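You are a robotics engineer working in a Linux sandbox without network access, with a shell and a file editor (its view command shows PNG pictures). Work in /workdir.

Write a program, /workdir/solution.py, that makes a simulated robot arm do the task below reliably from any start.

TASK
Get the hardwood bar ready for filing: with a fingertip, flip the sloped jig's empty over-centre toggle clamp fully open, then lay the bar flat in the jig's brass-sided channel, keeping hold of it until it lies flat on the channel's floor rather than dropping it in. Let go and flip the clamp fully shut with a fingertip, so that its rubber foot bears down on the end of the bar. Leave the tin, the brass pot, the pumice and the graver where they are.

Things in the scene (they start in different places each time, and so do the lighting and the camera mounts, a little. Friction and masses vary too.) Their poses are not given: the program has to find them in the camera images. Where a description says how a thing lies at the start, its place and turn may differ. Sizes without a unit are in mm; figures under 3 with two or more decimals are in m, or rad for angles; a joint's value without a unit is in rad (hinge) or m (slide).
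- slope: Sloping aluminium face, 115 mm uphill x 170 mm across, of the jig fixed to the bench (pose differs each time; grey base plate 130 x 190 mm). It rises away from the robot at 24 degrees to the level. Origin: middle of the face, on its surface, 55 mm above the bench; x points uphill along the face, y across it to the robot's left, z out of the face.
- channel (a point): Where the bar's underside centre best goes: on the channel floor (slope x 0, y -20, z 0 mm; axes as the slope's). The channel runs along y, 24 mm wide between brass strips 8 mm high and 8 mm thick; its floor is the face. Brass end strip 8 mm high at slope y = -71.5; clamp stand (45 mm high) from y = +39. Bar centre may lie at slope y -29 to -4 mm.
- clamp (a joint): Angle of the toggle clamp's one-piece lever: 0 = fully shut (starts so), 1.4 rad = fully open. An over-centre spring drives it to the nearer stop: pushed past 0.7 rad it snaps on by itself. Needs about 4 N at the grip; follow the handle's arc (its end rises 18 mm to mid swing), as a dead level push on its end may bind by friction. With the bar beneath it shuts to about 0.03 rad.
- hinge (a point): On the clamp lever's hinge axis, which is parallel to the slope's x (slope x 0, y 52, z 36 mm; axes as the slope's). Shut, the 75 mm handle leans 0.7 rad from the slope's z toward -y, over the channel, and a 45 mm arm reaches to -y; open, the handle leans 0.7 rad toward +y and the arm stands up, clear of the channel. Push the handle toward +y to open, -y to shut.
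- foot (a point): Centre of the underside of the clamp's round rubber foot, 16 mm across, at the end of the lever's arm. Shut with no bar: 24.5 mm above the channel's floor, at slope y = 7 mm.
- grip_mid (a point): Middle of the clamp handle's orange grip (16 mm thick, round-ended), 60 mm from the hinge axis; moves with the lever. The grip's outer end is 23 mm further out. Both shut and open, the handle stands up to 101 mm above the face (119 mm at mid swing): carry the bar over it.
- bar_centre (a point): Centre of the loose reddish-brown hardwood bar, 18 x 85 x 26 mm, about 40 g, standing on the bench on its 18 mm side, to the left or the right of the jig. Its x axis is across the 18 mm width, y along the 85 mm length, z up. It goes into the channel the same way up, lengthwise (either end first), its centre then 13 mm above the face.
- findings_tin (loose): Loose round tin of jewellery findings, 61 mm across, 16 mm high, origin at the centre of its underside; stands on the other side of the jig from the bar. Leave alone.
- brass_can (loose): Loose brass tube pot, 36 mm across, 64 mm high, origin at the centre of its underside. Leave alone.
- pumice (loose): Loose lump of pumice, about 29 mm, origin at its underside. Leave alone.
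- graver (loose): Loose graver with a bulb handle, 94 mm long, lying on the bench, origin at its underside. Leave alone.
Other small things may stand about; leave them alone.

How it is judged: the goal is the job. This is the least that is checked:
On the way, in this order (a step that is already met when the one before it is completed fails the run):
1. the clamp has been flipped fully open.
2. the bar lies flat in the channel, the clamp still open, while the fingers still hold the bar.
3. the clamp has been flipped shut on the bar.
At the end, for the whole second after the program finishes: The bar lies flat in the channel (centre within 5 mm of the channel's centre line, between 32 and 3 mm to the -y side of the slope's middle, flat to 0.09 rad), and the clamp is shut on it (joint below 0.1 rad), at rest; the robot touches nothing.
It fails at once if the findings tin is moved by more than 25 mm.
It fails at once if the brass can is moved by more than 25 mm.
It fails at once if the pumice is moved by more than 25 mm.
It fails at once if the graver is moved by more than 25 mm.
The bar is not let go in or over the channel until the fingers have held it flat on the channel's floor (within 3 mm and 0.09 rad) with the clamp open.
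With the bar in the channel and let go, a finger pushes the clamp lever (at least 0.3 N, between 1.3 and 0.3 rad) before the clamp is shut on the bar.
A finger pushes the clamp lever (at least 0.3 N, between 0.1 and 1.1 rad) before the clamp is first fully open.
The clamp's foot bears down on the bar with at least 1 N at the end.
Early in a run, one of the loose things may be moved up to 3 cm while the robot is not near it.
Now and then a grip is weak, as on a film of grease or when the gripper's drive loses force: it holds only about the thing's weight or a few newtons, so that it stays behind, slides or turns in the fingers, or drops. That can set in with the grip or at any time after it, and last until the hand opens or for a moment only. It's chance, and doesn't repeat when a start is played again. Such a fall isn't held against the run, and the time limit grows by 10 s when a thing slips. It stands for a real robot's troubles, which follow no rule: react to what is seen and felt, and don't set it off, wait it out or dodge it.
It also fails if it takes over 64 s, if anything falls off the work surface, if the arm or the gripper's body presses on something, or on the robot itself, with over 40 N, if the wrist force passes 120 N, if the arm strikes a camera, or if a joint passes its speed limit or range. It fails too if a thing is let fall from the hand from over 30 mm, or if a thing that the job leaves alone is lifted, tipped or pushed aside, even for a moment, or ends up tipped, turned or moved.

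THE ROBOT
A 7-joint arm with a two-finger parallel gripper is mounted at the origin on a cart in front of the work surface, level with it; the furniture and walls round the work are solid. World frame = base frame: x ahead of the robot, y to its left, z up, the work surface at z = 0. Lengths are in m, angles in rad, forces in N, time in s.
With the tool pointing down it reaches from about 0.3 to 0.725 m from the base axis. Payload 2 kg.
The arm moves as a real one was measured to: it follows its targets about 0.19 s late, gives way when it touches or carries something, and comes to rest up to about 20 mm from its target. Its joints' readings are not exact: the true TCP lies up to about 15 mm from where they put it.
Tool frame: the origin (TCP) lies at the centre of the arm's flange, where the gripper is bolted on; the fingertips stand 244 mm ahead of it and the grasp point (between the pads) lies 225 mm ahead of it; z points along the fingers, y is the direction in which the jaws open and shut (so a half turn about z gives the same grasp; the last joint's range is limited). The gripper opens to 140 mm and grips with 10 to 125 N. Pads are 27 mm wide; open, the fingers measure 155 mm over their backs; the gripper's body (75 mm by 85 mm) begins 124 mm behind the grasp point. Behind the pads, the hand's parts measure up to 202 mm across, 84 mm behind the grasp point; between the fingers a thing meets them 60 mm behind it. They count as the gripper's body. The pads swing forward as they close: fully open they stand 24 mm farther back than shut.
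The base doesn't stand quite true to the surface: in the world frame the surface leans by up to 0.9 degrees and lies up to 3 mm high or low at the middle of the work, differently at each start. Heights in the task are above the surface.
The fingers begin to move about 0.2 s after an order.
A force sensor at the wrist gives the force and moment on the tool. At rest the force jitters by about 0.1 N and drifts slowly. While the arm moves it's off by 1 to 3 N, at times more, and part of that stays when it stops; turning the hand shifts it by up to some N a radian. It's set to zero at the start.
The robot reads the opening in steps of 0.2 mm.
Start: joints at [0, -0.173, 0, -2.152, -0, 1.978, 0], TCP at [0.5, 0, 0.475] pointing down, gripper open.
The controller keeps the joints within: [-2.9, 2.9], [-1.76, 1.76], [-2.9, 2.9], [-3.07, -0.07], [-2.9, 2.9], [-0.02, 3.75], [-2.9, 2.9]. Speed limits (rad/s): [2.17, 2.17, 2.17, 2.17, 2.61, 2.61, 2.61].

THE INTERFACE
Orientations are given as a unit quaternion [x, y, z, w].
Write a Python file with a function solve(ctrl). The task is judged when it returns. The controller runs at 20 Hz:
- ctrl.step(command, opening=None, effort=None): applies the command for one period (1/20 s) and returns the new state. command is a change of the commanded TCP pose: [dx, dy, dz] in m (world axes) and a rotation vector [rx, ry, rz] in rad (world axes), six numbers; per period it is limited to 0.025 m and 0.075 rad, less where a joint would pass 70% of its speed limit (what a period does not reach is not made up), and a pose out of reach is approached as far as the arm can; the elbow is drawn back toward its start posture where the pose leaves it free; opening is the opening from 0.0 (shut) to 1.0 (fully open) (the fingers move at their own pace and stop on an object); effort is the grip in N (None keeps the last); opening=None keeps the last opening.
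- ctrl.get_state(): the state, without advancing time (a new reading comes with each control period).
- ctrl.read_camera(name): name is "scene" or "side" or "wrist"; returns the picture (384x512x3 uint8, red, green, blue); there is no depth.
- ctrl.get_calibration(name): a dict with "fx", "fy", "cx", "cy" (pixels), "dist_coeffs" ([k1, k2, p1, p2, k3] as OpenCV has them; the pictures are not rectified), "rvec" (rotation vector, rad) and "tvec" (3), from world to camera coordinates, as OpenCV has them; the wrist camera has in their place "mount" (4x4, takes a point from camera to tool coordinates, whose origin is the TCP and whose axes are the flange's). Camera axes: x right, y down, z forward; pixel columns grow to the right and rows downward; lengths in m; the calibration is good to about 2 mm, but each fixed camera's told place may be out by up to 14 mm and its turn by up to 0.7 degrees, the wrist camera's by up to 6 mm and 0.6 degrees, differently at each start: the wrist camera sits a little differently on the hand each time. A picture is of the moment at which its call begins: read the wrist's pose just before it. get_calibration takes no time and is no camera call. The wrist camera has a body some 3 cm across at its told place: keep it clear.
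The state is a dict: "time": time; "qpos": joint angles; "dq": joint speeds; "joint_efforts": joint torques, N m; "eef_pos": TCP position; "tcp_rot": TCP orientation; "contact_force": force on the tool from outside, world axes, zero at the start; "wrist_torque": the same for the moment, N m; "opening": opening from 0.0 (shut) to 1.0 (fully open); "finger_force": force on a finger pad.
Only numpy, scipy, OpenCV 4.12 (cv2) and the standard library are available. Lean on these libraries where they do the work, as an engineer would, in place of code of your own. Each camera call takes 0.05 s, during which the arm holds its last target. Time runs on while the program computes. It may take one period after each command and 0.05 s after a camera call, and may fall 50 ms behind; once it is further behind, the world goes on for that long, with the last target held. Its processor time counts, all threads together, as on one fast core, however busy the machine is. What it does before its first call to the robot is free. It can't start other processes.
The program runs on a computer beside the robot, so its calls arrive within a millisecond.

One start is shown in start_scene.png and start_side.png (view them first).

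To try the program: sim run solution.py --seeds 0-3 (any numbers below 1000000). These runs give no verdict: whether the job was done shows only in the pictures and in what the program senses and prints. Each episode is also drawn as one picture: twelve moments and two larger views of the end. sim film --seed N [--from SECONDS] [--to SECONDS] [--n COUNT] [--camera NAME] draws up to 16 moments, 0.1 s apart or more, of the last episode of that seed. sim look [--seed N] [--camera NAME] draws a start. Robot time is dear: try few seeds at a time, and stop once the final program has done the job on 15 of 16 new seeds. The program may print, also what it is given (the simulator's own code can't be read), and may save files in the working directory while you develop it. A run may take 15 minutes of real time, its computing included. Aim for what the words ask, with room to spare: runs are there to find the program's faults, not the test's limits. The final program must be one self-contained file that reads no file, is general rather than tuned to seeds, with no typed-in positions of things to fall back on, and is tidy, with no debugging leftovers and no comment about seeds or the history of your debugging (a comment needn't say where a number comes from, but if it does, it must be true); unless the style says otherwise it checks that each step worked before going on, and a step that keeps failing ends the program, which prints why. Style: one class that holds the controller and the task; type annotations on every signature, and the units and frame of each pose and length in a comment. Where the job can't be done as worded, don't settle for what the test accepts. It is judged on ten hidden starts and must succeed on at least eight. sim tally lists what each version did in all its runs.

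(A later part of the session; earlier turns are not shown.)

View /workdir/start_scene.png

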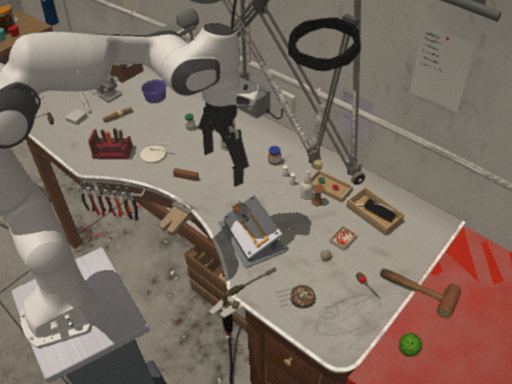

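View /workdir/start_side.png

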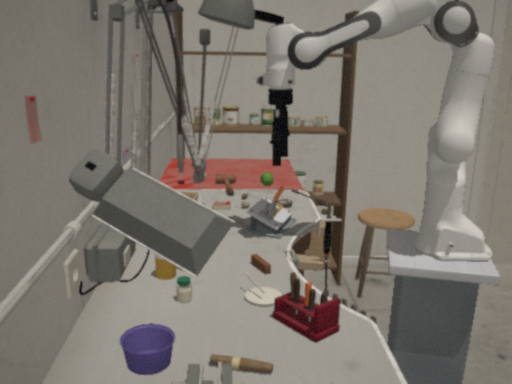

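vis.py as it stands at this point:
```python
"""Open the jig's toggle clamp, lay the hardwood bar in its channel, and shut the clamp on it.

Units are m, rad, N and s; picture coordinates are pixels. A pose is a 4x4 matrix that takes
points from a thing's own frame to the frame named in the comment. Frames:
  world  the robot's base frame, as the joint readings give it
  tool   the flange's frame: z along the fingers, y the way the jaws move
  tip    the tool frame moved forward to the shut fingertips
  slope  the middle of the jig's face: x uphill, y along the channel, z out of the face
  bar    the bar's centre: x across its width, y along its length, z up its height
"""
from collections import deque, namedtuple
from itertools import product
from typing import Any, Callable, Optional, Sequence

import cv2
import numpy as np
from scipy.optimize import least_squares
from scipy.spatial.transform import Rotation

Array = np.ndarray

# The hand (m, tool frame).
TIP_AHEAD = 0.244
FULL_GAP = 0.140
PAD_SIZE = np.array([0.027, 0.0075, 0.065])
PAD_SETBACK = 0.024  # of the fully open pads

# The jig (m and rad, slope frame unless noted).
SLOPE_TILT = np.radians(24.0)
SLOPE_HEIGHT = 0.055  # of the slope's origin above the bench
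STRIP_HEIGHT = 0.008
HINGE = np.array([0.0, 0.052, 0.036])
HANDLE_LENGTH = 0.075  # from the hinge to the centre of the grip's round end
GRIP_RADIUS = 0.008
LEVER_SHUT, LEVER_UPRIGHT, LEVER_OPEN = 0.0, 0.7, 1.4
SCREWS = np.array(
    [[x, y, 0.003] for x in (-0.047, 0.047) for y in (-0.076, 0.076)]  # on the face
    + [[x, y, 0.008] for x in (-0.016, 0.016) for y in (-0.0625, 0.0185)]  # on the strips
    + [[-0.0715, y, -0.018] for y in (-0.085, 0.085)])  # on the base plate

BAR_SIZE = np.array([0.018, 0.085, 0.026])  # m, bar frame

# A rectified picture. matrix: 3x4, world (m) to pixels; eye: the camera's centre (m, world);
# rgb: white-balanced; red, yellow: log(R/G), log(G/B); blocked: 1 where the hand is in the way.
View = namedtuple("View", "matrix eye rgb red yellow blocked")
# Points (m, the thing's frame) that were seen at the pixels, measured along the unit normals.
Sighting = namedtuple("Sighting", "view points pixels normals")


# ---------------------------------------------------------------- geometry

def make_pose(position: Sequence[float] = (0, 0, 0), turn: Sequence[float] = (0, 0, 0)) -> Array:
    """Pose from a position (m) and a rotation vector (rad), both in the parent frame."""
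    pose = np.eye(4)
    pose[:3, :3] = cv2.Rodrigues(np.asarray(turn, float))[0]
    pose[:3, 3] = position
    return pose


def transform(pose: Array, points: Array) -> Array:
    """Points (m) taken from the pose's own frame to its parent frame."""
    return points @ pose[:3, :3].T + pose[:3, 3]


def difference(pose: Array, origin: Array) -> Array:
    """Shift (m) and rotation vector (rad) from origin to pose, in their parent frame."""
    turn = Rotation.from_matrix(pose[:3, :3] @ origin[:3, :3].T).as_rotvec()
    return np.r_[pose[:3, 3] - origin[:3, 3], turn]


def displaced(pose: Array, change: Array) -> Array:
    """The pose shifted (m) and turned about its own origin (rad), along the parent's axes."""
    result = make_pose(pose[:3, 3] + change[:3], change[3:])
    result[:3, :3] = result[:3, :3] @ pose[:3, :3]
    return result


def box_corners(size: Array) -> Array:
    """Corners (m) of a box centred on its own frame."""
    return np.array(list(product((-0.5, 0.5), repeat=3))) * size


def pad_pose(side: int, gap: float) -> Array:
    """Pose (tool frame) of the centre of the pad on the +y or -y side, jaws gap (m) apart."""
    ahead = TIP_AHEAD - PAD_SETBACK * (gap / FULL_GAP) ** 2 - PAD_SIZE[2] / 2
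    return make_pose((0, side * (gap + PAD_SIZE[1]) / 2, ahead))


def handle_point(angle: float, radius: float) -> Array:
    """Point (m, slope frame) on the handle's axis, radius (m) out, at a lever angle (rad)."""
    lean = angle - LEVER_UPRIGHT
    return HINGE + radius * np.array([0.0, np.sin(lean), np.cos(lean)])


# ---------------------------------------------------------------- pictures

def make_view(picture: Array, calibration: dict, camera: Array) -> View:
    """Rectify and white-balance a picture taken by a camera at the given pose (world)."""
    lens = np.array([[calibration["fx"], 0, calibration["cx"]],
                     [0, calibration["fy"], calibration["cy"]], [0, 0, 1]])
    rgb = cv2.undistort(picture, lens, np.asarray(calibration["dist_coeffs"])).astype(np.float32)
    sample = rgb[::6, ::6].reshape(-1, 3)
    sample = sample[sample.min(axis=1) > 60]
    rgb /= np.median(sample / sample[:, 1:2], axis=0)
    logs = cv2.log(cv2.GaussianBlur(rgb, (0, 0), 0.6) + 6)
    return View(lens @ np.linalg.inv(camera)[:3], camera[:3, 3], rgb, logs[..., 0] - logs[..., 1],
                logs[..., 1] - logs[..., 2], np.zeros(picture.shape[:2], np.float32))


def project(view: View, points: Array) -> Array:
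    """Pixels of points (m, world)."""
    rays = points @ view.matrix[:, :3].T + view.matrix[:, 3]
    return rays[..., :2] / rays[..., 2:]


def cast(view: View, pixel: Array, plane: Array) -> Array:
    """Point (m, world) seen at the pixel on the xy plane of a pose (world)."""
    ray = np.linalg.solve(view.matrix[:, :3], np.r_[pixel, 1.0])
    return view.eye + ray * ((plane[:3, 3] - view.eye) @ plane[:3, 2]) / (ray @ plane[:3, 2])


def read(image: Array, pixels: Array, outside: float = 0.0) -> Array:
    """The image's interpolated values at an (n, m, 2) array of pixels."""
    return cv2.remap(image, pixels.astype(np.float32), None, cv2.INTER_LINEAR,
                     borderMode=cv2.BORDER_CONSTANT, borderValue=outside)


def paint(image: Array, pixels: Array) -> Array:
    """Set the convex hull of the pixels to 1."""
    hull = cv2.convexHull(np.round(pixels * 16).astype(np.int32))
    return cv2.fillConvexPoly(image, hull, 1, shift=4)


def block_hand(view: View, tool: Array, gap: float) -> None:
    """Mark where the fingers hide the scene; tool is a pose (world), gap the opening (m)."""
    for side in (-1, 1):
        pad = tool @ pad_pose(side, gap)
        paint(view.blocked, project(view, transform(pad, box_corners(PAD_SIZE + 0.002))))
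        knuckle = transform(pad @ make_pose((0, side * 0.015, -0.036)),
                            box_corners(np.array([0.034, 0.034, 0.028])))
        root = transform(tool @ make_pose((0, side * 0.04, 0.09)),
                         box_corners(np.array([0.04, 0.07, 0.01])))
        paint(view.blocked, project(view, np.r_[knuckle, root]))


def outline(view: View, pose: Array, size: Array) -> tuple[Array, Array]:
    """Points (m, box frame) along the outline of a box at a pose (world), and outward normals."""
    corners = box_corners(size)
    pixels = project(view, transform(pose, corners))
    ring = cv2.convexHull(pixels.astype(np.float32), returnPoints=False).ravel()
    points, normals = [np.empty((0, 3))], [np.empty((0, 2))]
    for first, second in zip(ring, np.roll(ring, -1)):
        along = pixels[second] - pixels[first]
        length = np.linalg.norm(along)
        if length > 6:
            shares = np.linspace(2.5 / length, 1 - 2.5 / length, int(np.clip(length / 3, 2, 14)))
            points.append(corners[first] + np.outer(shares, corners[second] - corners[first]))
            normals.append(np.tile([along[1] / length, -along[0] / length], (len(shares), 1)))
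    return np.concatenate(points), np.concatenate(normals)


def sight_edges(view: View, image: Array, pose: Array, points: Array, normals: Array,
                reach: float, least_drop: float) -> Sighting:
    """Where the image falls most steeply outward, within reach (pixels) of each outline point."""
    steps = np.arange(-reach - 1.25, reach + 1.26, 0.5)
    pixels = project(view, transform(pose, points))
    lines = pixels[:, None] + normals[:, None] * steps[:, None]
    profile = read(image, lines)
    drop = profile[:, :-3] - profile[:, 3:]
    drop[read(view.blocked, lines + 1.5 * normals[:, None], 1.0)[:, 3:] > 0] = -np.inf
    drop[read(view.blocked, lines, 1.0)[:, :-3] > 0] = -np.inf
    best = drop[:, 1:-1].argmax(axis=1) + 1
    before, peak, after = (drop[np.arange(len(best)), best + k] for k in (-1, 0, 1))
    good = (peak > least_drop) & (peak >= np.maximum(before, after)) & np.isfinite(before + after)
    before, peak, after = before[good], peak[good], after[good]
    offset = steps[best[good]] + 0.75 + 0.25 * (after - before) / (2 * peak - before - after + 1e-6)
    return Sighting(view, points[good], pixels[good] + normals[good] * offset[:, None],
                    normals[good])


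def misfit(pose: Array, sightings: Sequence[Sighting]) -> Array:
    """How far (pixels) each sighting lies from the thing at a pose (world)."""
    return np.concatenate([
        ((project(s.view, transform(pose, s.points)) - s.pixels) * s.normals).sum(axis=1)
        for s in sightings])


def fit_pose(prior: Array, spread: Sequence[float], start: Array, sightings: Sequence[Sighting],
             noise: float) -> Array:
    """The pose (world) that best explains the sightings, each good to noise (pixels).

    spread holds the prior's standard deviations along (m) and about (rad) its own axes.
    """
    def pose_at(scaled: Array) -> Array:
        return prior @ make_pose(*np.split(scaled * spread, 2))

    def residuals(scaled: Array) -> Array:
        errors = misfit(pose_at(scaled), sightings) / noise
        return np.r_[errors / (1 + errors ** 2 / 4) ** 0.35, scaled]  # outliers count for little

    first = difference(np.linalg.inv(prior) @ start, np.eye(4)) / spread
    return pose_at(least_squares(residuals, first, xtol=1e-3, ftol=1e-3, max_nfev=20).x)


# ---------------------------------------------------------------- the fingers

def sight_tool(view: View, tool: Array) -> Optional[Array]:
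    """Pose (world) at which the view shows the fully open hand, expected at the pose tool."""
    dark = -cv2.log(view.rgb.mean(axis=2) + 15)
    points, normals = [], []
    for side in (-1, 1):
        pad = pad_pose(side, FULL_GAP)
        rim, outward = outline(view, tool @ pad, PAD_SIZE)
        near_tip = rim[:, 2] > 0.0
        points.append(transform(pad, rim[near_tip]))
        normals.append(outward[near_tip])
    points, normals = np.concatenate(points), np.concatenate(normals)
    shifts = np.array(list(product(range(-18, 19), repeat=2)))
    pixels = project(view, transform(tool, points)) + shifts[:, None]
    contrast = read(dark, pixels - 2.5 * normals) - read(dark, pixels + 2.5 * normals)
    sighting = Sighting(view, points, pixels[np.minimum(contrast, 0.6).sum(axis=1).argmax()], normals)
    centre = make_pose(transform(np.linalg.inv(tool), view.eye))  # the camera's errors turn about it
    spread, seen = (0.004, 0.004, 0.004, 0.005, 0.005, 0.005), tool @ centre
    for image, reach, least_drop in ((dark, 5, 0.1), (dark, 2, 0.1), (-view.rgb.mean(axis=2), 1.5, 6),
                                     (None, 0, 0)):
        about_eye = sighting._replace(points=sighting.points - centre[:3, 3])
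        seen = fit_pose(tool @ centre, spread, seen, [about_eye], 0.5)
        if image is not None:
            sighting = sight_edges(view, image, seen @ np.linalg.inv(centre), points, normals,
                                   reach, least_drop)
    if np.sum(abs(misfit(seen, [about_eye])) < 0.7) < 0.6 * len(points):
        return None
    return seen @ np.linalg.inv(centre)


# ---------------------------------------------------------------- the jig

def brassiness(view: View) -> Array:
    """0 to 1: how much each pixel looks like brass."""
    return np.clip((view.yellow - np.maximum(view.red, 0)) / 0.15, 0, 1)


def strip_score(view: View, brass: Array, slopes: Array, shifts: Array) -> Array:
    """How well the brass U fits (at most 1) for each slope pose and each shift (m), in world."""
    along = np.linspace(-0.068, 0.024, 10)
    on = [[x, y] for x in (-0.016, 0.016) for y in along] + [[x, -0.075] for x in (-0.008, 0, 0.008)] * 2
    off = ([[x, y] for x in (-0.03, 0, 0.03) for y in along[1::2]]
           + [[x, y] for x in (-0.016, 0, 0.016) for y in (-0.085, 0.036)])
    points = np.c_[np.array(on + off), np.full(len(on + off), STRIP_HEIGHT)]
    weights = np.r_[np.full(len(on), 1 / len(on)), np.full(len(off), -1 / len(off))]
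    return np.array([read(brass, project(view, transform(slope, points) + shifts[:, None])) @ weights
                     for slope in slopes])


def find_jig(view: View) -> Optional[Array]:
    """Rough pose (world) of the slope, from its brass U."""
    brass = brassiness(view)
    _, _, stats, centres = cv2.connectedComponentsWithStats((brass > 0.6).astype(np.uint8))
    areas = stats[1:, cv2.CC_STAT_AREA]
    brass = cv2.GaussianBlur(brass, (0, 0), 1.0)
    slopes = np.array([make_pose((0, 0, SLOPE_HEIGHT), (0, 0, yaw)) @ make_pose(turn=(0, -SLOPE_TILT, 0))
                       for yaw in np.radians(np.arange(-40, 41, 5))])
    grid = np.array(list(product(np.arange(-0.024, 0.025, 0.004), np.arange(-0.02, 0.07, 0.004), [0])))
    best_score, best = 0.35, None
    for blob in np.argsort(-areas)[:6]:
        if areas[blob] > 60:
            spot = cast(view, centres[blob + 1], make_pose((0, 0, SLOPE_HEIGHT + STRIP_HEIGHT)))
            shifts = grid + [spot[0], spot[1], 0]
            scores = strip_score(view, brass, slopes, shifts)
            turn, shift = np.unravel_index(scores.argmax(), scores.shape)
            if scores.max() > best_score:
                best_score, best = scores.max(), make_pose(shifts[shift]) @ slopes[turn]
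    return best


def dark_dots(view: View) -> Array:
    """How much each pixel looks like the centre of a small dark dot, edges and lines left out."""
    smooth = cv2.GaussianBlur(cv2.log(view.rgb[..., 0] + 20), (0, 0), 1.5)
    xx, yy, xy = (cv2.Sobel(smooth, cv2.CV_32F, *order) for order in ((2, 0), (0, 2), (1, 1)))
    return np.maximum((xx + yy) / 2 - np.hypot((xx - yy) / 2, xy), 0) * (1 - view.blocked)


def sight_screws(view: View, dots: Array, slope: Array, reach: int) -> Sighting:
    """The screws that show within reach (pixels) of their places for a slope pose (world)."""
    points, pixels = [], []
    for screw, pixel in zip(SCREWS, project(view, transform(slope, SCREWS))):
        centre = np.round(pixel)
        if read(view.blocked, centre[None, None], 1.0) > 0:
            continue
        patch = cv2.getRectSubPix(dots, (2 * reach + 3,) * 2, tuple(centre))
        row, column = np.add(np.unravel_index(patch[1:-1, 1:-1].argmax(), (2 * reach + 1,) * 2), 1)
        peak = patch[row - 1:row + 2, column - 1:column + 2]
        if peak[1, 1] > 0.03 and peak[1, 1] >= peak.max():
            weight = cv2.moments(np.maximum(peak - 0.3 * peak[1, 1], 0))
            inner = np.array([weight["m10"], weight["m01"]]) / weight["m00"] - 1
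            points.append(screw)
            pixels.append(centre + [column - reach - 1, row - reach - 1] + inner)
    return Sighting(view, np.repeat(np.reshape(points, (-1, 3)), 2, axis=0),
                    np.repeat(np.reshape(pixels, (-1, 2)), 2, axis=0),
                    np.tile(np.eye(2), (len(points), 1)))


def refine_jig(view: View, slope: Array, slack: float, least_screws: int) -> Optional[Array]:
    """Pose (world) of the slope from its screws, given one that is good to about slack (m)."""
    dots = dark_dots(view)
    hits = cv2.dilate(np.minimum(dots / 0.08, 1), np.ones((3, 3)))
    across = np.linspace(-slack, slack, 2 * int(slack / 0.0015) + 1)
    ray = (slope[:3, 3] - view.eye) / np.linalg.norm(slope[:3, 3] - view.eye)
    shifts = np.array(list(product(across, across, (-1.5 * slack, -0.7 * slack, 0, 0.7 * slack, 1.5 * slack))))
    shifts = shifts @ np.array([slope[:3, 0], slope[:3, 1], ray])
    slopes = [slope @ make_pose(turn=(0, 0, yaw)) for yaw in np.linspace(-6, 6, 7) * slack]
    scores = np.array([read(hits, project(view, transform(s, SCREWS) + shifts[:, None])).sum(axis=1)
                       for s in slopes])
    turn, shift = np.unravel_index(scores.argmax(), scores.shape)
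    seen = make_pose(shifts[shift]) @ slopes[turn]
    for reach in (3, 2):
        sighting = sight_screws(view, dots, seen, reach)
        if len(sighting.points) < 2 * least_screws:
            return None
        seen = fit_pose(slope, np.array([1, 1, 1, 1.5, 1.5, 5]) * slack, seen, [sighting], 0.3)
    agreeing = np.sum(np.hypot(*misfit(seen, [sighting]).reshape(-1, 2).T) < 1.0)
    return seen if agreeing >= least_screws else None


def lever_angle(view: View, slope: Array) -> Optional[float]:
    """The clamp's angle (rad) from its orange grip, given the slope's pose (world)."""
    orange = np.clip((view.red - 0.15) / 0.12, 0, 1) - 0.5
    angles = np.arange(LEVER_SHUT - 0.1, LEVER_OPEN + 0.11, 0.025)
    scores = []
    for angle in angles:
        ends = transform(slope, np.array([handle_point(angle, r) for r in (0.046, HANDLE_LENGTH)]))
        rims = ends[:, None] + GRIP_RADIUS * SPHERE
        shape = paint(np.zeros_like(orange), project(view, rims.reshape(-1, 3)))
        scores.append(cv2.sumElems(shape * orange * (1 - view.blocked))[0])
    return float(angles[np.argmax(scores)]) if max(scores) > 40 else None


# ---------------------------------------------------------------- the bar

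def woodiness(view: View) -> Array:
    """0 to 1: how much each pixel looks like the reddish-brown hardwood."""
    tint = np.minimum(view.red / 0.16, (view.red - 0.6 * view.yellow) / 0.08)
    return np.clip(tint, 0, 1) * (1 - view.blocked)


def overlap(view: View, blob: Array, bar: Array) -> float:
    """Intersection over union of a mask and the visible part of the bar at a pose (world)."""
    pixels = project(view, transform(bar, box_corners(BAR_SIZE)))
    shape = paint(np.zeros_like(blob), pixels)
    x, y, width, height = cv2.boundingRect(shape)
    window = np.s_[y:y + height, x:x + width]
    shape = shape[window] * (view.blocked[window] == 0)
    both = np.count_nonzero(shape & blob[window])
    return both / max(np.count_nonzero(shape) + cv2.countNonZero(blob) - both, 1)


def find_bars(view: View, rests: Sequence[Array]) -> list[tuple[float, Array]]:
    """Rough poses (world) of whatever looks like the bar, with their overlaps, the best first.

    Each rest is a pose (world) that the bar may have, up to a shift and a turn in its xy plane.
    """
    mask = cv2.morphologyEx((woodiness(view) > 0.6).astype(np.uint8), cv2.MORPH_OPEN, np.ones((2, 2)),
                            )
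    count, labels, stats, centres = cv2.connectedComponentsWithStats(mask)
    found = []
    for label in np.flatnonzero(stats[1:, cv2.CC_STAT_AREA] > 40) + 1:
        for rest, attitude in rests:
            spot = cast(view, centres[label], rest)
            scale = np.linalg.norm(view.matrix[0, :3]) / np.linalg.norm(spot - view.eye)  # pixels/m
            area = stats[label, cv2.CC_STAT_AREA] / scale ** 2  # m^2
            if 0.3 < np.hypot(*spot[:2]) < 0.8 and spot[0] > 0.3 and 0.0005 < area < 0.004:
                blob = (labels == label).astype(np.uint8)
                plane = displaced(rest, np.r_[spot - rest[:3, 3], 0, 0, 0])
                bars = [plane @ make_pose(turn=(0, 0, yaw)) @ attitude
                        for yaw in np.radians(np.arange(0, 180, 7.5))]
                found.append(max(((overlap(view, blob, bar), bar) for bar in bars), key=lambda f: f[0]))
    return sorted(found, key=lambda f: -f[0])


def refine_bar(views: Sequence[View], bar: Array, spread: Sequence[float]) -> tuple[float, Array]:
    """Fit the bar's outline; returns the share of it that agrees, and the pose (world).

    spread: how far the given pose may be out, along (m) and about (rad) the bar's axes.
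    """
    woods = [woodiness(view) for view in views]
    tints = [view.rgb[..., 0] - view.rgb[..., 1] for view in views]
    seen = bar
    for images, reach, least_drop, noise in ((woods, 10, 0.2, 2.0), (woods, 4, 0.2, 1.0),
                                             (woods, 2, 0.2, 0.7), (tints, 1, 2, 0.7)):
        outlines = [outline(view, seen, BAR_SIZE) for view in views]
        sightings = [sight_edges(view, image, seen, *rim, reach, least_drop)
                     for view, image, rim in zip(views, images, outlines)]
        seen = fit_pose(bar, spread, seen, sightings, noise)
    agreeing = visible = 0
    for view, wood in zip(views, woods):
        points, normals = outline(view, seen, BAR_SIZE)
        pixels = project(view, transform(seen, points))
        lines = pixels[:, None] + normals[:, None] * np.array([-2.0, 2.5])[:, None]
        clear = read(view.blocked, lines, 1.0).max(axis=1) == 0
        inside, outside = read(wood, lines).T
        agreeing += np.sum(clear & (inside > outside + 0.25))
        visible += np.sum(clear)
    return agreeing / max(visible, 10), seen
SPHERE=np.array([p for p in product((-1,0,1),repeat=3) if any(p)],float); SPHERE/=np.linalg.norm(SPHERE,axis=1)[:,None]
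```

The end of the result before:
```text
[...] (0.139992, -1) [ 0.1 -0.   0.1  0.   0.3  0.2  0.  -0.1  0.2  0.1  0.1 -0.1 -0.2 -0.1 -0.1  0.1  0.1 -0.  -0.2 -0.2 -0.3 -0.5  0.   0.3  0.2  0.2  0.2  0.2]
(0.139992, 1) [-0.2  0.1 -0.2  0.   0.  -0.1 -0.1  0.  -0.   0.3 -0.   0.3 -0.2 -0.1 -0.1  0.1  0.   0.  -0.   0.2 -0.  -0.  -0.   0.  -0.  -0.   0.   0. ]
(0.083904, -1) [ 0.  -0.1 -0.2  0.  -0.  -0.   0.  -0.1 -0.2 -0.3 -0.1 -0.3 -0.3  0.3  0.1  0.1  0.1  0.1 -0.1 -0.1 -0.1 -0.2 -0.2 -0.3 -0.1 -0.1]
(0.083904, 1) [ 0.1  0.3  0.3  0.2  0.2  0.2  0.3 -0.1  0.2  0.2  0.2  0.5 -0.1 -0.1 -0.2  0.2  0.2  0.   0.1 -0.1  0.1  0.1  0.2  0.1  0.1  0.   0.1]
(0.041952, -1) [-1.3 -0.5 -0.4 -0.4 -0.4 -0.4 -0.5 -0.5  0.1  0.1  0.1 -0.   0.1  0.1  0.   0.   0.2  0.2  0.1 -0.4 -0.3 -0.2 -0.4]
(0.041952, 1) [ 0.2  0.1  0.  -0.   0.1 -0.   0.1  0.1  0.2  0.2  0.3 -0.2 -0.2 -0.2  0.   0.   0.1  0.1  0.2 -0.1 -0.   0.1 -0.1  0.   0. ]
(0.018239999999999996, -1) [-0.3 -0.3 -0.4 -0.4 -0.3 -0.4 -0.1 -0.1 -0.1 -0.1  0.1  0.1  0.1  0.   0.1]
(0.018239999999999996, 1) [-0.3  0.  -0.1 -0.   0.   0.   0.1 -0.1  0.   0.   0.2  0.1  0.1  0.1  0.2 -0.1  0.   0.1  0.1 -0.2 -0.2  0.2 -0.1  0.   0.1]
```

```bash
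cd /workdir; python3 - <<'E'
s=open('vis.py').read()
s=s.replace("PAD_SIZE = np.array([0.027, 0.0075, 0.065])\nPAD_SETBACK = 0.024  # of the fully open pads","PAD_WIDTH, PAD_THICKNESS = 0.027, 0.0075\nPAD_SIZE = np.array([0.026, 0.0069, 0.065])  # as its outline shows in pictures\nPAD_SETBACK = 0.0243  # of the fully open pads")
s=s.replace("(gap / FULL_GAP) ** 2 -","(gap / FULL_GAP) ** 2.3 -").replace("side * (gap + PAD_SIZE[1]) / 2","side * (gap + PAD_THICKNESS) / 2")
open('vis.py','w').write(s)
E
OMP_NUM_THREADS=1 python3 t1.py
```

View /workdir/m.png

```text
Traceback (most recent call last):
ValueError: not enough values to unpack (expected 2, got 0)

During handling of the above exception, another exception occurred:

Traceback (most recent call last):
  File "/workdir/t1.py", line 10, in <module>
    M2=np.linalg.inv(S)@T@M; print(difference(M2,M),t1-t,time.time()-t1)
       ~~~~~~~~~~~~~^^^
numpy.linalg.LinAlgError: 0-dimensional array given. Array must be at least two-dimensional
```

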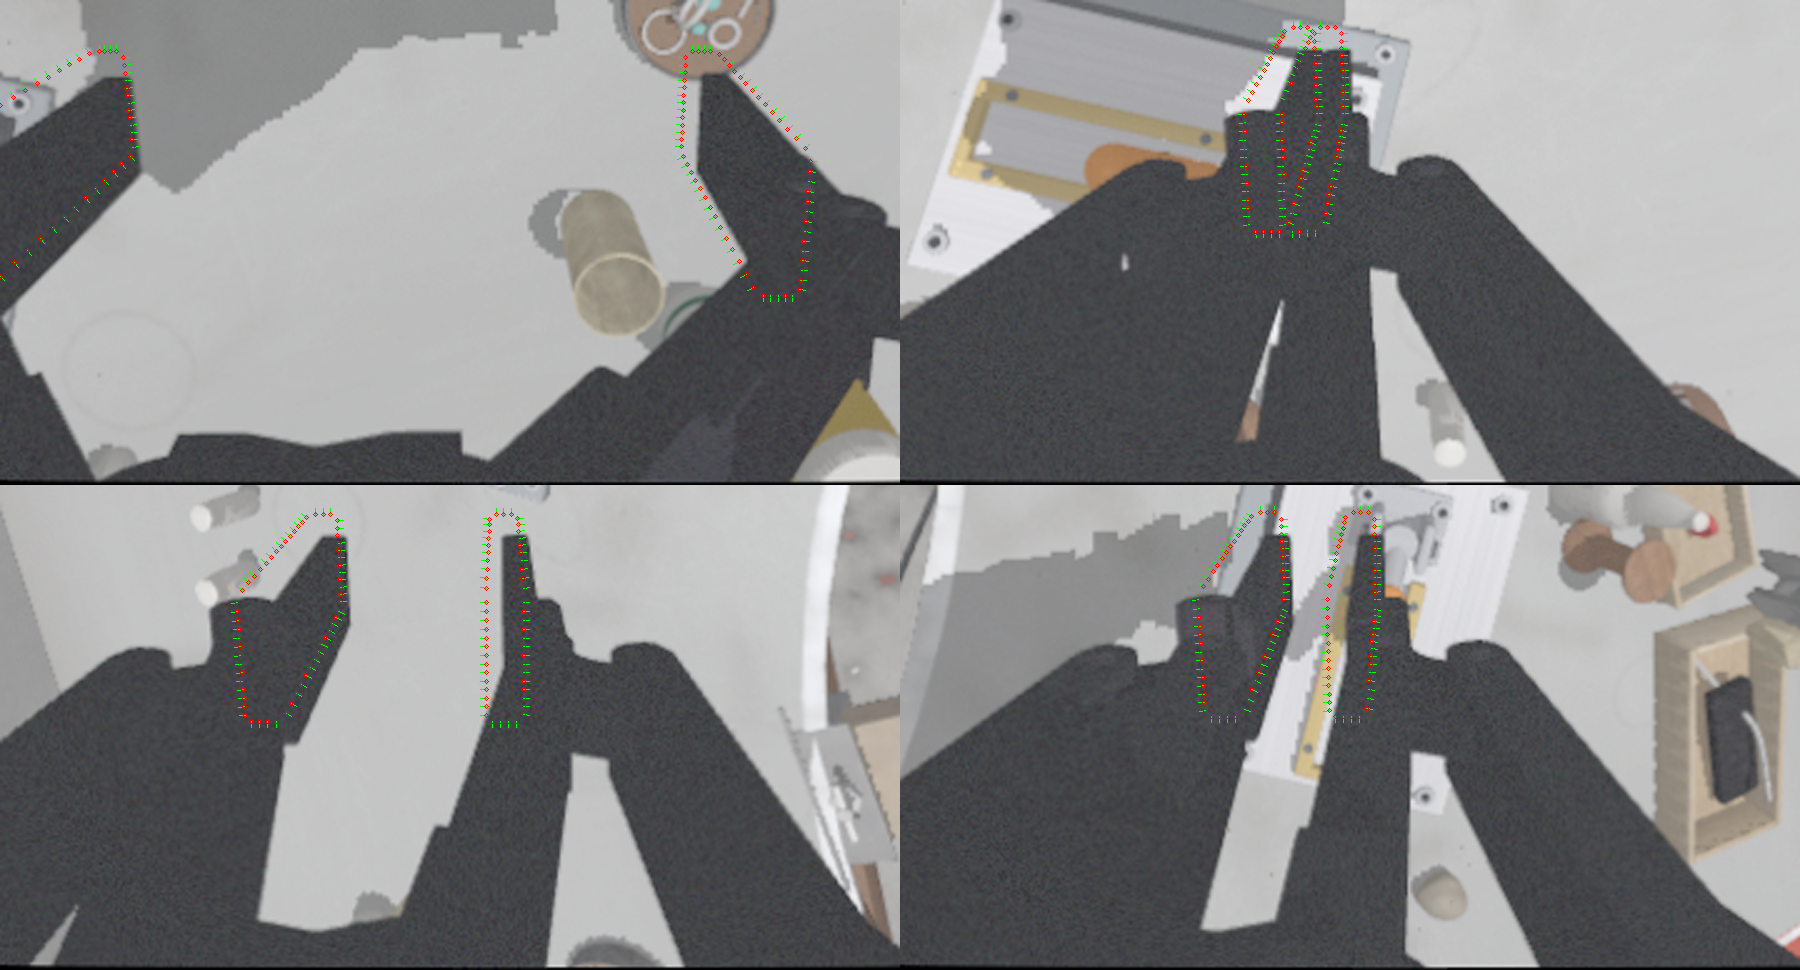

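```bash
cd /workdir; python3 - <<'E'
s=open('vis.py').read()
a=s.index("    def pose_at(");b=s.index("# ---------------------------------------------------------------- the fingers")
s=s[:a]+'''    first = difference(np.linalg.inv(prior) @ start, np.eye(4)) / spread

    def pose_at(step: Array) -> Array:
        change = (first + step) * spread
        return prior @ make_pose(change[:3], change[3:])

    def residuals(step: Array) -> Array:
        errors = misfit(pose_at(step), sightings) / noise
        return np.r_[errors / (1 + errors ** 2 / 4) ** 0.35, first + step]  # outliers count for little

    return pose_at(least_squares(residuals, np.zeros(6), ftol=1e-3, max_nfev=20).x)


'''+s[b:]
open('vis.py','w').write(s)
E
OMP_NUM_THREADS=1 python3 t1.py
```

```text
[-0.0046  0.0035  0.002   0.0042 -0.0007  0.0049] 0.018009662628173828 0.09200191497802734
[-0.0047  0.0036  0.002   0.0045 -0.0001  0.0045] 0.019136667251586914 0.044049739837646484
[-0.0049  0.0033  0.0021  0.0038  0.001   0.0055] 0.007773637771606445 0.06244373321533203
[-0.0047  0.0033  0.002   0.0034 -0.      0.0055] 0.010154485702514648 0.0475611686706543
[630.4 -91.1  55.  -15.  -24.    0. ] (array([628.6, -88.5,  65.2, -15.1, -24.3,   0. ]), -2.7755575615628914e-17) 0.06184101104736328 0.03967761993408203 0.03653836250305176
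    [-0.3 -0.3 -0.1  0.1 -0.1  0.3 -0.1  0.6  0.3 -0.1  0.1 -0.6  0.   0.1  0.1  0. ]
bar 0.5916542473919523 [324.7 299.   13.   30.    0.    0. ] 0.48484848484848486 [322.8 299.5   8.7  33.7  -0.7   0. ] 0.05590057373046875
bar 0.5306569343065694 [670.3 -95.5  13.    0.    0.    0. ] 0.475 [ 675.8 -111.3   -5.1   -1.9   -0.2    0.3] 0.08498859405517578
[632.2 -77.9  55.  -10.  -24.   -0. ] None 0.09102916717529297 0.04964017868041992 0.0006682872772216797
bar 0.6087443946188341 [ 662.1 -100.1   13.     0.     0.     0. ] 0.5238095238095238 [ 665.6 -113.2   -1.5   -7.5   -1.    -0. ] 0.07291746139526367
bar 0.36642685851318946 [551.9 301.   13.  105.    0.    0. ] 0.22580645161290322 [561.3 301.7  14.5 106.6  -0.    0. ] 0.11092495918273926
[631.  -84.4  55.  -15.  -24.    0. ] None 0.05242514610290527 0.046071529388427734 0.00042891502380371094
bar 0.9071218795888399 [ 547.7 -440.5   13.    90.     0.     0. ] 1.0 [ 546.  -436.5   18.3   86.3    2.5   -0.2] 0.04756450653076172
bar 0.2969742248785954 [548.4 314.7  13.  172.5   0.    0. ] 0.27906976744186046 [541.2 325.5  18.7 179.   -0.4   0. ] 0.05260181427001953
[630.2 -90.1  55.  -15.  -24.    0. ] None 0.03881216049194336 0.013214349746704102 0.0004506111145019531
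bar 0.306683322923173 [551.1 296.1  13.  127.5   0.    0. ] 0.28125 [539.7 293.3   8.1 120.2  -0.1   0.2] 0.03747272491455078
[636.8 -87.2  55.  -15.  -24.    0. ] (array([629. , -81.5,  65. , -15.2, -24.1,   0.3]), -0.025000000000000022) 0.08034992218017578 0.03516697883605957 0.026703357696533203
    [-0.3 -0.3  0.1 -0.2  0.1  0.1 -0.2  0.1  0.1  0.1  0.2  0.3  0.2 -0.3 -0.1  0.  -0.2  0.1]
bar 0.3625856164383562 [445.5  94.3  13.   22.5   0.    0. ] 0.2926829268292683 [449.7  95.4  13.7  13.9  -0.    0. ] 0.05739283561706543
bar 0.3344927536231884 [559.7 308.8  13.  120.    0.    0. ] 0.1935483870967742 [568.4 310.   16.7 118.5   0.    0. ] 0.11580467224121094
[630.3 -78.7  55.  -10.  -24.   -0. ] (array([629.1, -79. ,  63.7, -15.1, -24. ,   1.6]), 0.024999999999999967) 0.06058478355407715 0.04452013969421387 0.03462791442871094
    [ 0.2 -0.2  0.3  0.2 -0.1  0.  -0.3 -0.4 -0.2  0.  -0.5 -0.1  0.3  0.2  1.6  0.2 -0.2  0.1  0.1 -0. ]
bar 0.47194719471947194 [672.6 -47.   13.  165.    0.    0. ] 0.3170731707317073 [676.1 -52.2   7.4 160.8   0.3  -0. ] 0.044898033142089844
[629.9 -85.8  55.  -15.  -24.    0. ] None 0.06299924850463867 0.011516809463500977 0.00041604042053222656
0 [-4.6  3.5  2.   4.2 -0.7  4.9] [630.2 -90.9  55.  -15. ] [628.4 -88.2  65.1 -15.1 -24.4   0.1] [(np.float64(0.81), array([ 539., -401.])), (np.float64(0.48), array([ 752., -223.]))] 0.04
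1 [-3.6 -2.2  0.9  2.8 -1.5  3.4] [611.  -66.2  55.   10. ] [606.1 -63.8  61.2  12.  -23.5  -0.9] [(np.float64(0.81), array([ 560., -312.])), (np.float64(0.6), array([762., -67.]))] 0.06
2 [-5.8  2.4 -0.8 -4.   0.3 -4.8] [605.4 -16.2  55.  -10. ] [605.  -14.7  59.7 -13.  -24.2   0.6] [(np.float64(0.79), array([ 471., -224.])), (np.float64(0.62), array([788., -38.]))] 0.03
3 [-1.1  2.   3.   2.7 -0.8  1.1] [620.6 -96.1  55.    0. ] [619.8 -94.3  59.9   1.3 -24.3  -0.7] [(np.float64(0.8), array([ 586., -279.])), (np.float64(0.59), array([774., -86.]))] 0.03
4 [-0.3  1.5 -4.4  1.4  1.   6.3] [642.6 -83.3  55.  -15. ] [636.3 -80.3  65.5 -13.  -23.7  -0.5] [(np.float64(0.78), array([ 490., -326.])), (np.float64(0.6), array([778., -43.]))] 0.04
5 [ 2.6  3.  -1.8 -2.   2.6 -3.7] [618.4 -49.   55.   -5. ] [618.3 -48.5  60.5  -7.4 -24.3   0.5] [(np.float64(0.74), array([490., 138.])), (np.float64(0.59), array([750., -82.]))] 0.03
6 [-1.8  3.6  4.7  2.1 -1.1  2.5] [611.3 -24.9  55.   -5. ] [607.4 -22.2  63.4  -4.6 -23.9  -0.1] [(np.float64(0.74), array([490., 272.])), (np.float64(0.6), array([767., -69.]))] 0.03
7 [-1.7 -0.2  1.6 -0.5 -1.5  5. ] [552.2  81.4  55.  -10. ] [551.2  83.4  59.6  -9.3 -24.4   0.5] [(np.float64(0.79), array([ 550., -407.])), (np.float64(0.59), array([759., -55.]))] 0.05
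8 [-3.1 -0.5  1.5 -4.2  0.4 -5.7] [666.4  -0.2  55.   10. ] [665.6  -0.1  62.1   7.6 -24.   -0. ] [(np.float64(0.75), array([449., 197.])), (np.float64(0.59), array([753., -64.]))] 0.04
9 [-1.6  4.   1.8 -1.1  3.   0.3] [548.5  75.7  55.   10. ] [549.2  75.7  57.1   7.1 -23.8  -0.3] [(np.float64(0.75), array([603., 262.])), (np.float64(0.6), array([788., -53.]))] 0.03
10 [-4.9 -2.1 -2.6  2.9  1.6  3.9] [583.8 -79.7  55.  -10. ] [581.7 -76.8  62.3 -11.1 -24.1  -0.2] [(np.float64(0.74), array([ 477., -224.])), (np.float64(0.63), array([770., -53.]))] 0.05
11 [-6.1  3.2 -2.2 -5.  -0.5 -2.4] [632.9 -86.2  55.  -10. ] [633.3 -84.3  60.5 -14.4 -24.4   0.5] [(np.float64(0.82), array([486., 259.])), (np.float64(0.62), array([777., -82.]))] 0.03
12 [ 0.4  1.2  4.4  1.3  0.1 -0.9] [583.1  -2.6  55.  -10. ] [580.8  -0.8  60.  -10.2 -24.6  -0.4] [(np.float64(0.77), array([ 612., -261.])), (np.float64(0.57), array([798., -58.]))] 0.03
13 [-1.9  4.5  2.8 -3.2  2.9 -2.1] [650.4 -82.3  55.  -10. ] [647.6 -78.8  62.3  -7.9 -23.9  -0.5] [(np.float64(0.85), array([ 582., -256.])), (np.float64(0.61), array([793., -44.]))] 0.04
14 [-4.1  3.1  1.1  2.4  1.7  1. ] [556.  50.  55.  10.] [556.4  49.2  56.9   9.6 -24.2  -0.7] [(np.float64(0.72), array([554., 386.])), (np.float64(0.6), array([753., -70.]))] 0.03
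15 [-0.8 -3.5  3.9  2.4 -1.8 -0.5] [567.   -7.5  55.  -15. ] [567.6  -8.8  57.2 -14.4 -24.2   0.2] [(np.float64(0.81), array([454., 337.])), (np.float64(0.61), array([774., -51.]))] 0.04
16 [-4.7  0.6  3.  -1.9 -1.  -2.2] [656.3 -56.4  55.   -5. ] [648.3 -52.3  66.   -5.1 -24.1  -0.4] [(np.float64(0.8), array([ 616., -235.])), (np.float64(0.58), array([786., -66.]))] 0.03
17 [ 1.6  0.6  4.4 -3.8  1.7 -6.2] [634.1 -19.3  55.   -5. ] [631.5 -17.6  62.3  -5.1 -24.2   0.1] [(np.float64(0.79), array([419., 331.])), (np.float64(0.62), array([775., -59.]))] 0.04
18 [-4.9  2.7  4.3 -1.2 -0.2 -4.8] [643.3  98.1  55.  -10. ] None [(np.float64(0.73), array([552., 238.])), (np.float64(0.58), array([767., -88.]))] 0.03
19 [-3.  -1.3  0.4 -1.   3.1 -6.4] [625.3  40.4  55.  -10. ] [624.1  40.2  59.8 -13.5 -24.1   1.2] [(np.float64(0.75), array([588., 370.])), (np.float64(0.61), array([768., -85.]))] 0.03
20 [-1.3  1.7  2.5  1.2 -1.2  2.8] [542.4  -8.2  55.    0. ] [541.   -7.   59.   -0.1 -25.1  -1.3] [(np.float64(0.81), array([507., 324.])), (np.float64(0.63), array([768., -44.]))] 0.03
21 [ 0.3  1.7  1.8 -3.1  0.5 -0.3] [604.2 -72.4  55.  -10. ] [603.7 -70.6  63.  -12.5 -23.7  -0.5] [(np.float64(0.82), array([588., 319.])), (np.float64(0.6), array([773., -76.]))] 0.03
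22 [-3.8  2.3 -1.7  0.1  3.   4.9] [664.1  70.4  55.    5. ] None [(np.float64(0.74), array([513., 361.])), (np.float64(0.54), array([767., -55.]))] 0.02
23 [-2.9  2.3  5.  -2.7 -2.3 -4. ] [664.5  93.3  55.  -10. ] None [(np.float64(0.85), array([ 624., -264.])), (np.float64(0.62), array([790., -61.]))] 0.03
```

```bash
cd /workdir; cat > task.py <<'E'

PERIOD = 0.05
LAG_PERIODS = 4
# The tip's axes in the frame of the slope or the bar: fingers pointing at it, jaws across it.
FACING = np.array([[0, 1, 0, 0], [1, 0, 0, 0], [0, 0, -1, 0], [0, 0, 0, 1.0]])
DOWN = make_pose(turn=(np.pi, 0, 0))
TIP = make_pose((0, 0, TIP_AHEAD))
ON_BENCH = [(make_pose((0, 0, BAR_SIZE[2] / 2)), np.eye(4))]
BAR_SEAT = np.array([0.0, -0.019, BAR_SIZE[2] / 2])
TRAVEL_HEIGHT = 0.19
OVER_HANDLE = 0.135
GRASP_GAP = 0.044
GRIP_FORCE = 50.0


def heading(tip: Array) -> Array:
    """A tip pose (world) as position (m), tilt from straight down (rad, about x and y), yaw (rad)."""
    tilt = Rotation.align_vectors([tip[:3, 2]], [[0, 0, -1]])[0]
    level = tilt.as_matrix().T @ tip[:3, :3]
    azimuth = np.arctan2(tip[1, 3], tip[0, 3])
    yaw = (np.arctan2(level[1, 0], level[0, 0]) - azimuth + np.pi) % (2 * np.pi) - np.pi + azimuth
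    return np.r_[tip[:3, 3], tilt.as_rotvec()[:2], yaw]


def from_heading(values: Array) -> Array:
    return make_pose(values[:3], (values[3], values[4], 0)) @ make_pose(turn=(0, 0, values[5])) @ DOWN


class BarClamper:
    def __init__(self, ctrl: Any) -> None:
        self.ctrl = ctrl
        self.lenses = {name: ctrl.get_calibration(name) for name in ("scene", "side", "wrist")}
        self.mount = np.array(self.lenses["wrist"]["mount"])
        self.state = ctrl.get_state()
        self.goal = self.tip()
        self.sent = self.goal @ np.linalg.inv(TIP)
        self.past_goals = deque([self.goal] * LAG_PERIODS, maxlen=LAG_PERIODS)
        self.trim = np.zeros(6)
        self.opening, self.effort = 1.0, GRIP_FORCE
        self.slope = np.eye(4)
        self.held = np.eye(4)

    def tip(self) -> Array:
        return make_pose(self.state["eef_pos"], Rotation.from_quat(self.state["tcp_rot"]).as_rotvec()) @ TIP

    def gap(self) -> float:
        return self.state["opening"] * FULL_GAP

    def force(self) -> Array:
        return np.array(self.state["contact_force"])

    def tick(self, gain: float = 0.0) -> None:
        error = difference(self.past_goals[0], self.tip())
        self.trim = np.clip(self.trim + gain * error, -TRIM_LIMIT, TRIM_LIMIT)
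        self.past_goals.append(self.goal)
        command = difference(displaced(self.goal, self.trim) @ np.linalg.inv(TIP), self.sent)
        command /= max(1.0, np.linalg.norm(command[:3]) / 0.024, np.linalg.norm(command[3:]) / 0.072)
        self.sent = displaced(self.sent, command)
        self.state = self.ctrl.step(command, self.opening, self.effort)

    def follow(self, path: Callable[[float], Array], duration: float, gain: float, limit: float = 20.0) -> bool:
        rest = self.force()
        count = max(int(np.ceil(duration / PERIOD)), 1)
        for share in np.arange(1, count + 1) / count:
            self.goal = path(share)
            self.tick(gain)
            if np.linalg.norm(self.force() - rest) > limit:
                self.stop()
                return False
        return True

    def stop(self) -> None:
        self.goal = self.tip()
        self.past_goals.extend([self.goal] * LAG_PERIODS)

    def move(self, target: Array, speed: float = 0.3, limit: float = 20.0) -> bool:
        start, end = heading(self.goal), heading(target)
        span = end - start
        distance = max(np.linalg.norm(span[:3]), np.linalg.norm((target - self.goal)[:3] @ [0, 0, -TIP_AHEAD, 1]))
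        duration = max(distance / speed, np.linalg.norm(span[3:]) / 0.92, 2.0 * np.sqrt(distance))
        return self.follow(lambda u: from_heading(start + span * u * u * (3 - 2 * u)), duration,
                           0.08 if distance / max(duration, PERIOD) < 0.07 else 0.0, limit)

    def settle(self, tolerance: float, timeout: float = 1.5) -> None:
        calm = 0
        for index in range(int(timeout / PERIOD)):
            self.tick(0.14 if index >= LAG_PERIODS else 0.0)
            error = difference(self.goal, self.tip())
            near = np.linalg.norm(error[:3]) < tolerance and np.linalg.norm(error[3:]) < 12 * tolerance
            calm = calm + 1 if near else 0
            if calm >= 3:
                return

    def wait_for_fingers(self) -> None:
        gaps = deque(maxlen=3)
        for index in range(40):
            self.tick()
            gaps.append(self.gap())
            if index >= 7 and np.ptp(gaps) < 0.0003:
                return

    def look(self, name: str = "wrist") -> View:
        self.state = self.ctrl.get_state()
        lens, tool = self.lenses[name], self.tip() @ np.linalg.inv(TIP)
        picture = self.ctrl.read_camera(name)
        if name != "wrist":
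            return make_view(picture, lens, np.linalg.inv(make_pose(np.ravel(lens["tvec"]), lens["rvec"])))
        view = make_view(picture, lens, tool @ self.mount)
        block_hand(view, tool, self.gap())
        return view

    def over_slope(self, point: Sequence[float]) -> Array:
        return self.slope @ make_pose(point) @ FACING

    def calibrate_camera(self) -> bool:
        view = self.look()
        view.blocked[:] = 0
        tool = self.tip() @ np.linalg.inv(TIP)
        seen = sight_tool(view, tool)
        if seen is not None:
            self.mount = np.linalg.inv(seen) @ tool @ self.mount
        return seen is not None

    def survey(self) -> bool:
        self.scene = self.look("scene")
        rough = find_jig(self.look())
        if rough is None:
            return False
        self.slope = rough
        self.move(self.over_slope((0.01, 0.0, OVER_HANDLE)))
        self.settle(0.008)
        view = self.look()
        rough = find_jig(view)
        fine = None if rough is None else refine_jig(view, rough, 0.009, 6)
        if fine is None:
            return False
        self.slope = fine
        print('slope',fine[:3,3],'lever',lever_angle(view,fine))
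        return True

    def track_jig(self, view: View, slack: float) -> bool:
        seen = refine_jig(view, self.slope, slack, 4)
        print('track',None if seen is None else difference(np.linalg.inv(self.slope)@seen,np.eye(4))*1e3)
        if seen is not None:
            self.slope = seen
        return seen is not None

    def flip(self, start: float, end: float) -> bool:
        way = np.sign(end - start)
        def beside(angle: float) -> Array:
            point = handle_point(angle, HANDLE_LENGTH) - [0, way * (GRIP_RADIUS + PAD_WIDTH / 2), 0.012]
            if way * (angle - LEVER_UPRIGHT) > 0:
                point[2] = HINGE[2] + HANDLE_LENGTH - 0.012
            return point
        ready = beside(start) - [0, way * 0.012, 0]
        self.opening = 0.0
        self.move(self.over_slope((0, ready[1], OVER_HANDLE)))
        self.wait_for_fingers()
        self.move(self.over_slope(ready), 0.08, 8)
        self.settle(0.0025)
        self.move(self.over_slope(beside(start)))
        last = LEVER_UPRIGHT + way * 0.35
        self.follow(lambda u: self.over_slope(beside(start + u * (last - start))), 1.6, 0.03)
        for _ in range(5): self.tick()
        self.opening = 0.6
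        self.move(self.over_slope((0, beside(last)[1], OVER_HANDLE)))
        self.wait_for_fingers()
        view = self.look()
        self.track_jig(view, 0.003)
        angle = lever_angle(view, self.slope)
        print('lever',angle)
        return angle is not None and abs(angle - end) < 0.13

    def grasp_pose(self, bar: Array) -> Array:
        def cost(tip: Array) -> float:
            wrist = heading(tip)[5] - np.arctan2(tip[1, 3], tip[0, 3])
            return abs(heading(tip)[5] - heading(self.goal)[5]) + 10 * (abs(wrist) > 2.5)
        return min((bar @ make_pose(turn=(0, 0, a)) @ FACING for a in (0, np.pi)), key=cost)

    def travel(self, target: Array) -> bool:
        for waypoint in (self.goal, target):
            if waypoint[2, 3] < TRAVEL_HEIGHT - 0.015 or waypoint is target:
                high = waypoint.copy()
                high[2, 3] = max(high[2, 3], TRAVEL_HEIGHT)
                if not self.move(high): return False
        return self.move(target)

    def pick(self) -> bool:
        score, bar = find_bars(self.scene, ON_BENCH)[0]
        print('scene bar',score,bar[:3,3])
        self.opening = 1.0
        tip = self.grasp_pose(bar)
        self.travel(displaced(tip, np.array([0, 0, TRAVEL_HEIGHT - tip[2, 3], 0, 0, 0])))
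        self.settle(0.01)
        view = self.look()
        score, bar = find_bars(view, ON_BENCH)[0]
        agree, bar = refine_bar([view], bar, (0.01, 0.01, 0.008, 0.01, 0.01, 0.2))
        print('high bar',score,agree,bar[:3,3])
        self.opening = GRASP_GAP / FULL_GAP
        self.move(self.grasp_pose(bar) @ make_pose((0, 0, -0.035)), 0.2, 8)
        self.settle(0.003)
        view = self.look()
        agree, bar = refine_bar([view], bar, (0.005, 0.005, 0.004, 0.01, 0.01, 0.05))
        print('low bar',agree,bar[:3,3])
        tip = self.grasp_pose(bar)
        print('down',self.move(tip, 0.04, 6))
        self.settle(0.0015)
        self.opening = 0.0
        offset = np.linalg.inv(self.tip()) @ tip
        self.wait_for_fingers()
        self.held = make_pose((offset[0, 3], 0, offset[2, 3]), (0, difference(offset, np.eye(4))[4], 0)) @ FACING
        print('gap',self.gap(),self.state['finger_force'],difference(offset,np.eye(4))*1e3)
        self.check_hold(self.look())
        return abs(self.gap() - BAR_SIZE[0]) < 0.003

    def check_hold(self, view: View) -> bool:
        bar = self.tip() @ self.held
        agree, seen = refine_bar([view], bar, (0.001, 0.003, 0.002, 0.02, 0.005, 0.01))
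        print('hold',agree,self.gap(),difference(np.linalg.inv(bar)@seen,np.eye(4))*1e3)
        return True

    def holding_at(self, height: float) -> Array:
        return self.slope @ make_pose(BAR_SEAT + [0, 0, height]) @ np.linalg.inv(self.held)

    def place(self) -> bool:
        self.travel(self.holding_at(0.115))
        self.settle(0.005)
        view = self.look()
        self.track_jig(view, 0.004); self.check_hold(view)
        self.move(self.holding_at(0.022), 0.1, 8)
        self.settle(0.002)
        view = self.look()
        self.track_jig(view, 0.002); self.check_hold(view)
        self.move(self.holding_at(0.018))
        self.settle(0.0008)
        print('hover',difference(np.linalg.inv(self.slope)@self.tip()@self.held,make_pose(BAR_SEAT))*1e3)
        free = self.follow(lambda u: self.holding_at(0.018 - 0.032 * u), 2.0, 0.1, 4.0)
        for _ in range(5): self.tick()
        print('seat',free,difference(np.linalg.inv(self.slope)@self.tip()@self.held,make_pose(BAR_SEAT))*1e3,self.force())
        view = self.look()
        self.track_jig(view, 0.002); self.check_hold(view)
        print('seat',free,difference(np.linalg.inv(self.slope)@self.tip()@self.held,make_pose(BAR_SEAT))*1e3,self.force())
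        self.opening = 0.04 / FULL_GAP
        self.wait_for_fingers()
        self.move(self.over_slope((0, BAR_SEAT[1], OVER_HANDLE)))
        return True

    def run(self) -> None:
        np.set_printoptions(precision=4,suppress=True,linewidth=150)
        for step in (self.calibrate_camera, self.survey, lambda: self.flip(0, 1.4), self.pick, self.place, lambda: self.flip(1.4, 0)):
            ok = step()
            print(self.state['time'], step, ok)
            if not ok: return
TRIM_LIMIT=np.array([.025]*3+[.06]*3)

def solve(ctrl: Any) -> None:
    BarClamper(ctrl).run()
E
cat > hook.py <<'E'

import pickle as _pk, os as _os
_solve=solve
class _Rec:
    def __init__(s,c): s.c=c; s.log=[]; s.pics=[]; s.me=None
    def get_state(s): return s.c.get_state()
    def get_calibration(s,n): return s.c.get_calibration(n)
    def step(s,*a,**k):
        r=s.c.step(*a,**k); s.log.append((r,s.me.goal,s.me.trim,s.me.slope,a)); return r
    def read_camera(s,n):
        st=s.c.get_state(); im=s.c.read_camera(n); s.pics.append((n,st,im,s.me.mount,s.me.slope,s.me.held)); return im
def solve(ctrl):
    r=_Rec(ctrl); me=r.me=BarClamper(r)
    try: me.run()
    finally:
        n=len([f for f in _os.listdir('d') if f.startswith('r_')]); 
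        key='%04d'%(int(abs(me.lenses['scene']['tvec'][0])*1e6)%10000)
        _pk.dump((me.lenses,r.log,r.pics),open('d/r_%s.pkl'%key,'wb')); print('saved',key)
E
cat vis.py task.py hook.py > dev.py; sim run dev.py --seeds 1
```

```text
seed 1: ran (34.78 s, 0.17 s of it while the program computed)
  peaks (forces smoothed over 0.04 s; joint_speed as a share of its limit): {'wrist_N': 4.64, 'joint_speed': 0.65}
  printed:
    0.0 <bound method BarClamper.calibrate_camera of <program.BarClamper object at 0x7fbbba92ba10>> True
    slope [ 0.6047 -0.0562  0.0597] lever 0.024999999999999967
    2.4167 <bound method BarClamper.survey of <program.BarClamper object at 0x7fbbba92ba10>> True
    track [ 0.6797 -0.4296  1.1426  1.3647  1.0848 -0.7411]
    lever 1.4749999999999996
    8.575 <function BarClamper.run.<locals>.<lambda> at 0x7fbbc65ab880> True
    scene bar 0.8098765432098766 [ 0.6042 -0.2925  0.013 ]
    high bar 0.9170771756978654 1.0 [ 0.6239 -0.3191  0.0148]
    low bar 1.0 [ 0.6243 -0.3145  0.0187]
    down True
    gap 0.015048 52.19338774681091 [-1.7264  0.8482  0.5008 -0.3841 -1.6863 -1.8841]
    hold 1.0 0.015048 [ 0.1071  1.8793 -0.3391 -0.5562 -0.5835 -0.3567]
    16.675 <bound method BarClamper.pick of <program.BarClamper object at 0x7fbbba92ba10>> True
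    track [-0.5857 -0.284  -0.422   0.6615  1.6356  2.2382]
    hold 1.0 0.015048 [-0.0126  2.1293 -0.3283 -0.1002 -0.5573 -1.3067]
    track [ 0.5374  1.807   0.3085 -0.3359  1.2402  2.7325]
    hold 1.0 0.015048 [-0.0268  2.0938 -0.8591  4.8746 -1.5405 -3.5105]
    hover [ 0.5015 -0.1202 17.8243 -0.8186 -0.4998  4.8929]
    seat False [  1.5567   0.2329   1.0193  -4.1533   0.5159 -12.7336] [-0.5768  2.9125  0.9154]
    track [ 0.3113  0.3212  0.8716 -1.4704  0.7534  1.2533]
    hold 1.0 0.015048 [-0.1045  2.2218 -1.1038 -1.4012 -1.8425 -2.5919]
    seat False [  1.2116  -0.1092   0.1205  -2.6778  -0.2255 -13.9881] [-0.5768  2.9125  0.9154]
    27.125 <bound method BarClamper.place of <program.BarClamper object at 0x7fbbba92ba10>> True
    track [-0.2503 -1.7056 -1.2487  0.277  -1.5381 -4.9696]
    lever 0.04999999999999996
    33.425 <function BarClamper.run.<locals>.<lambda> at 0x7fbbba5e85e0> True
    saved 6404
seed 1 drawn, picture: /workdir/pics/film_10_1.png
1 run
```

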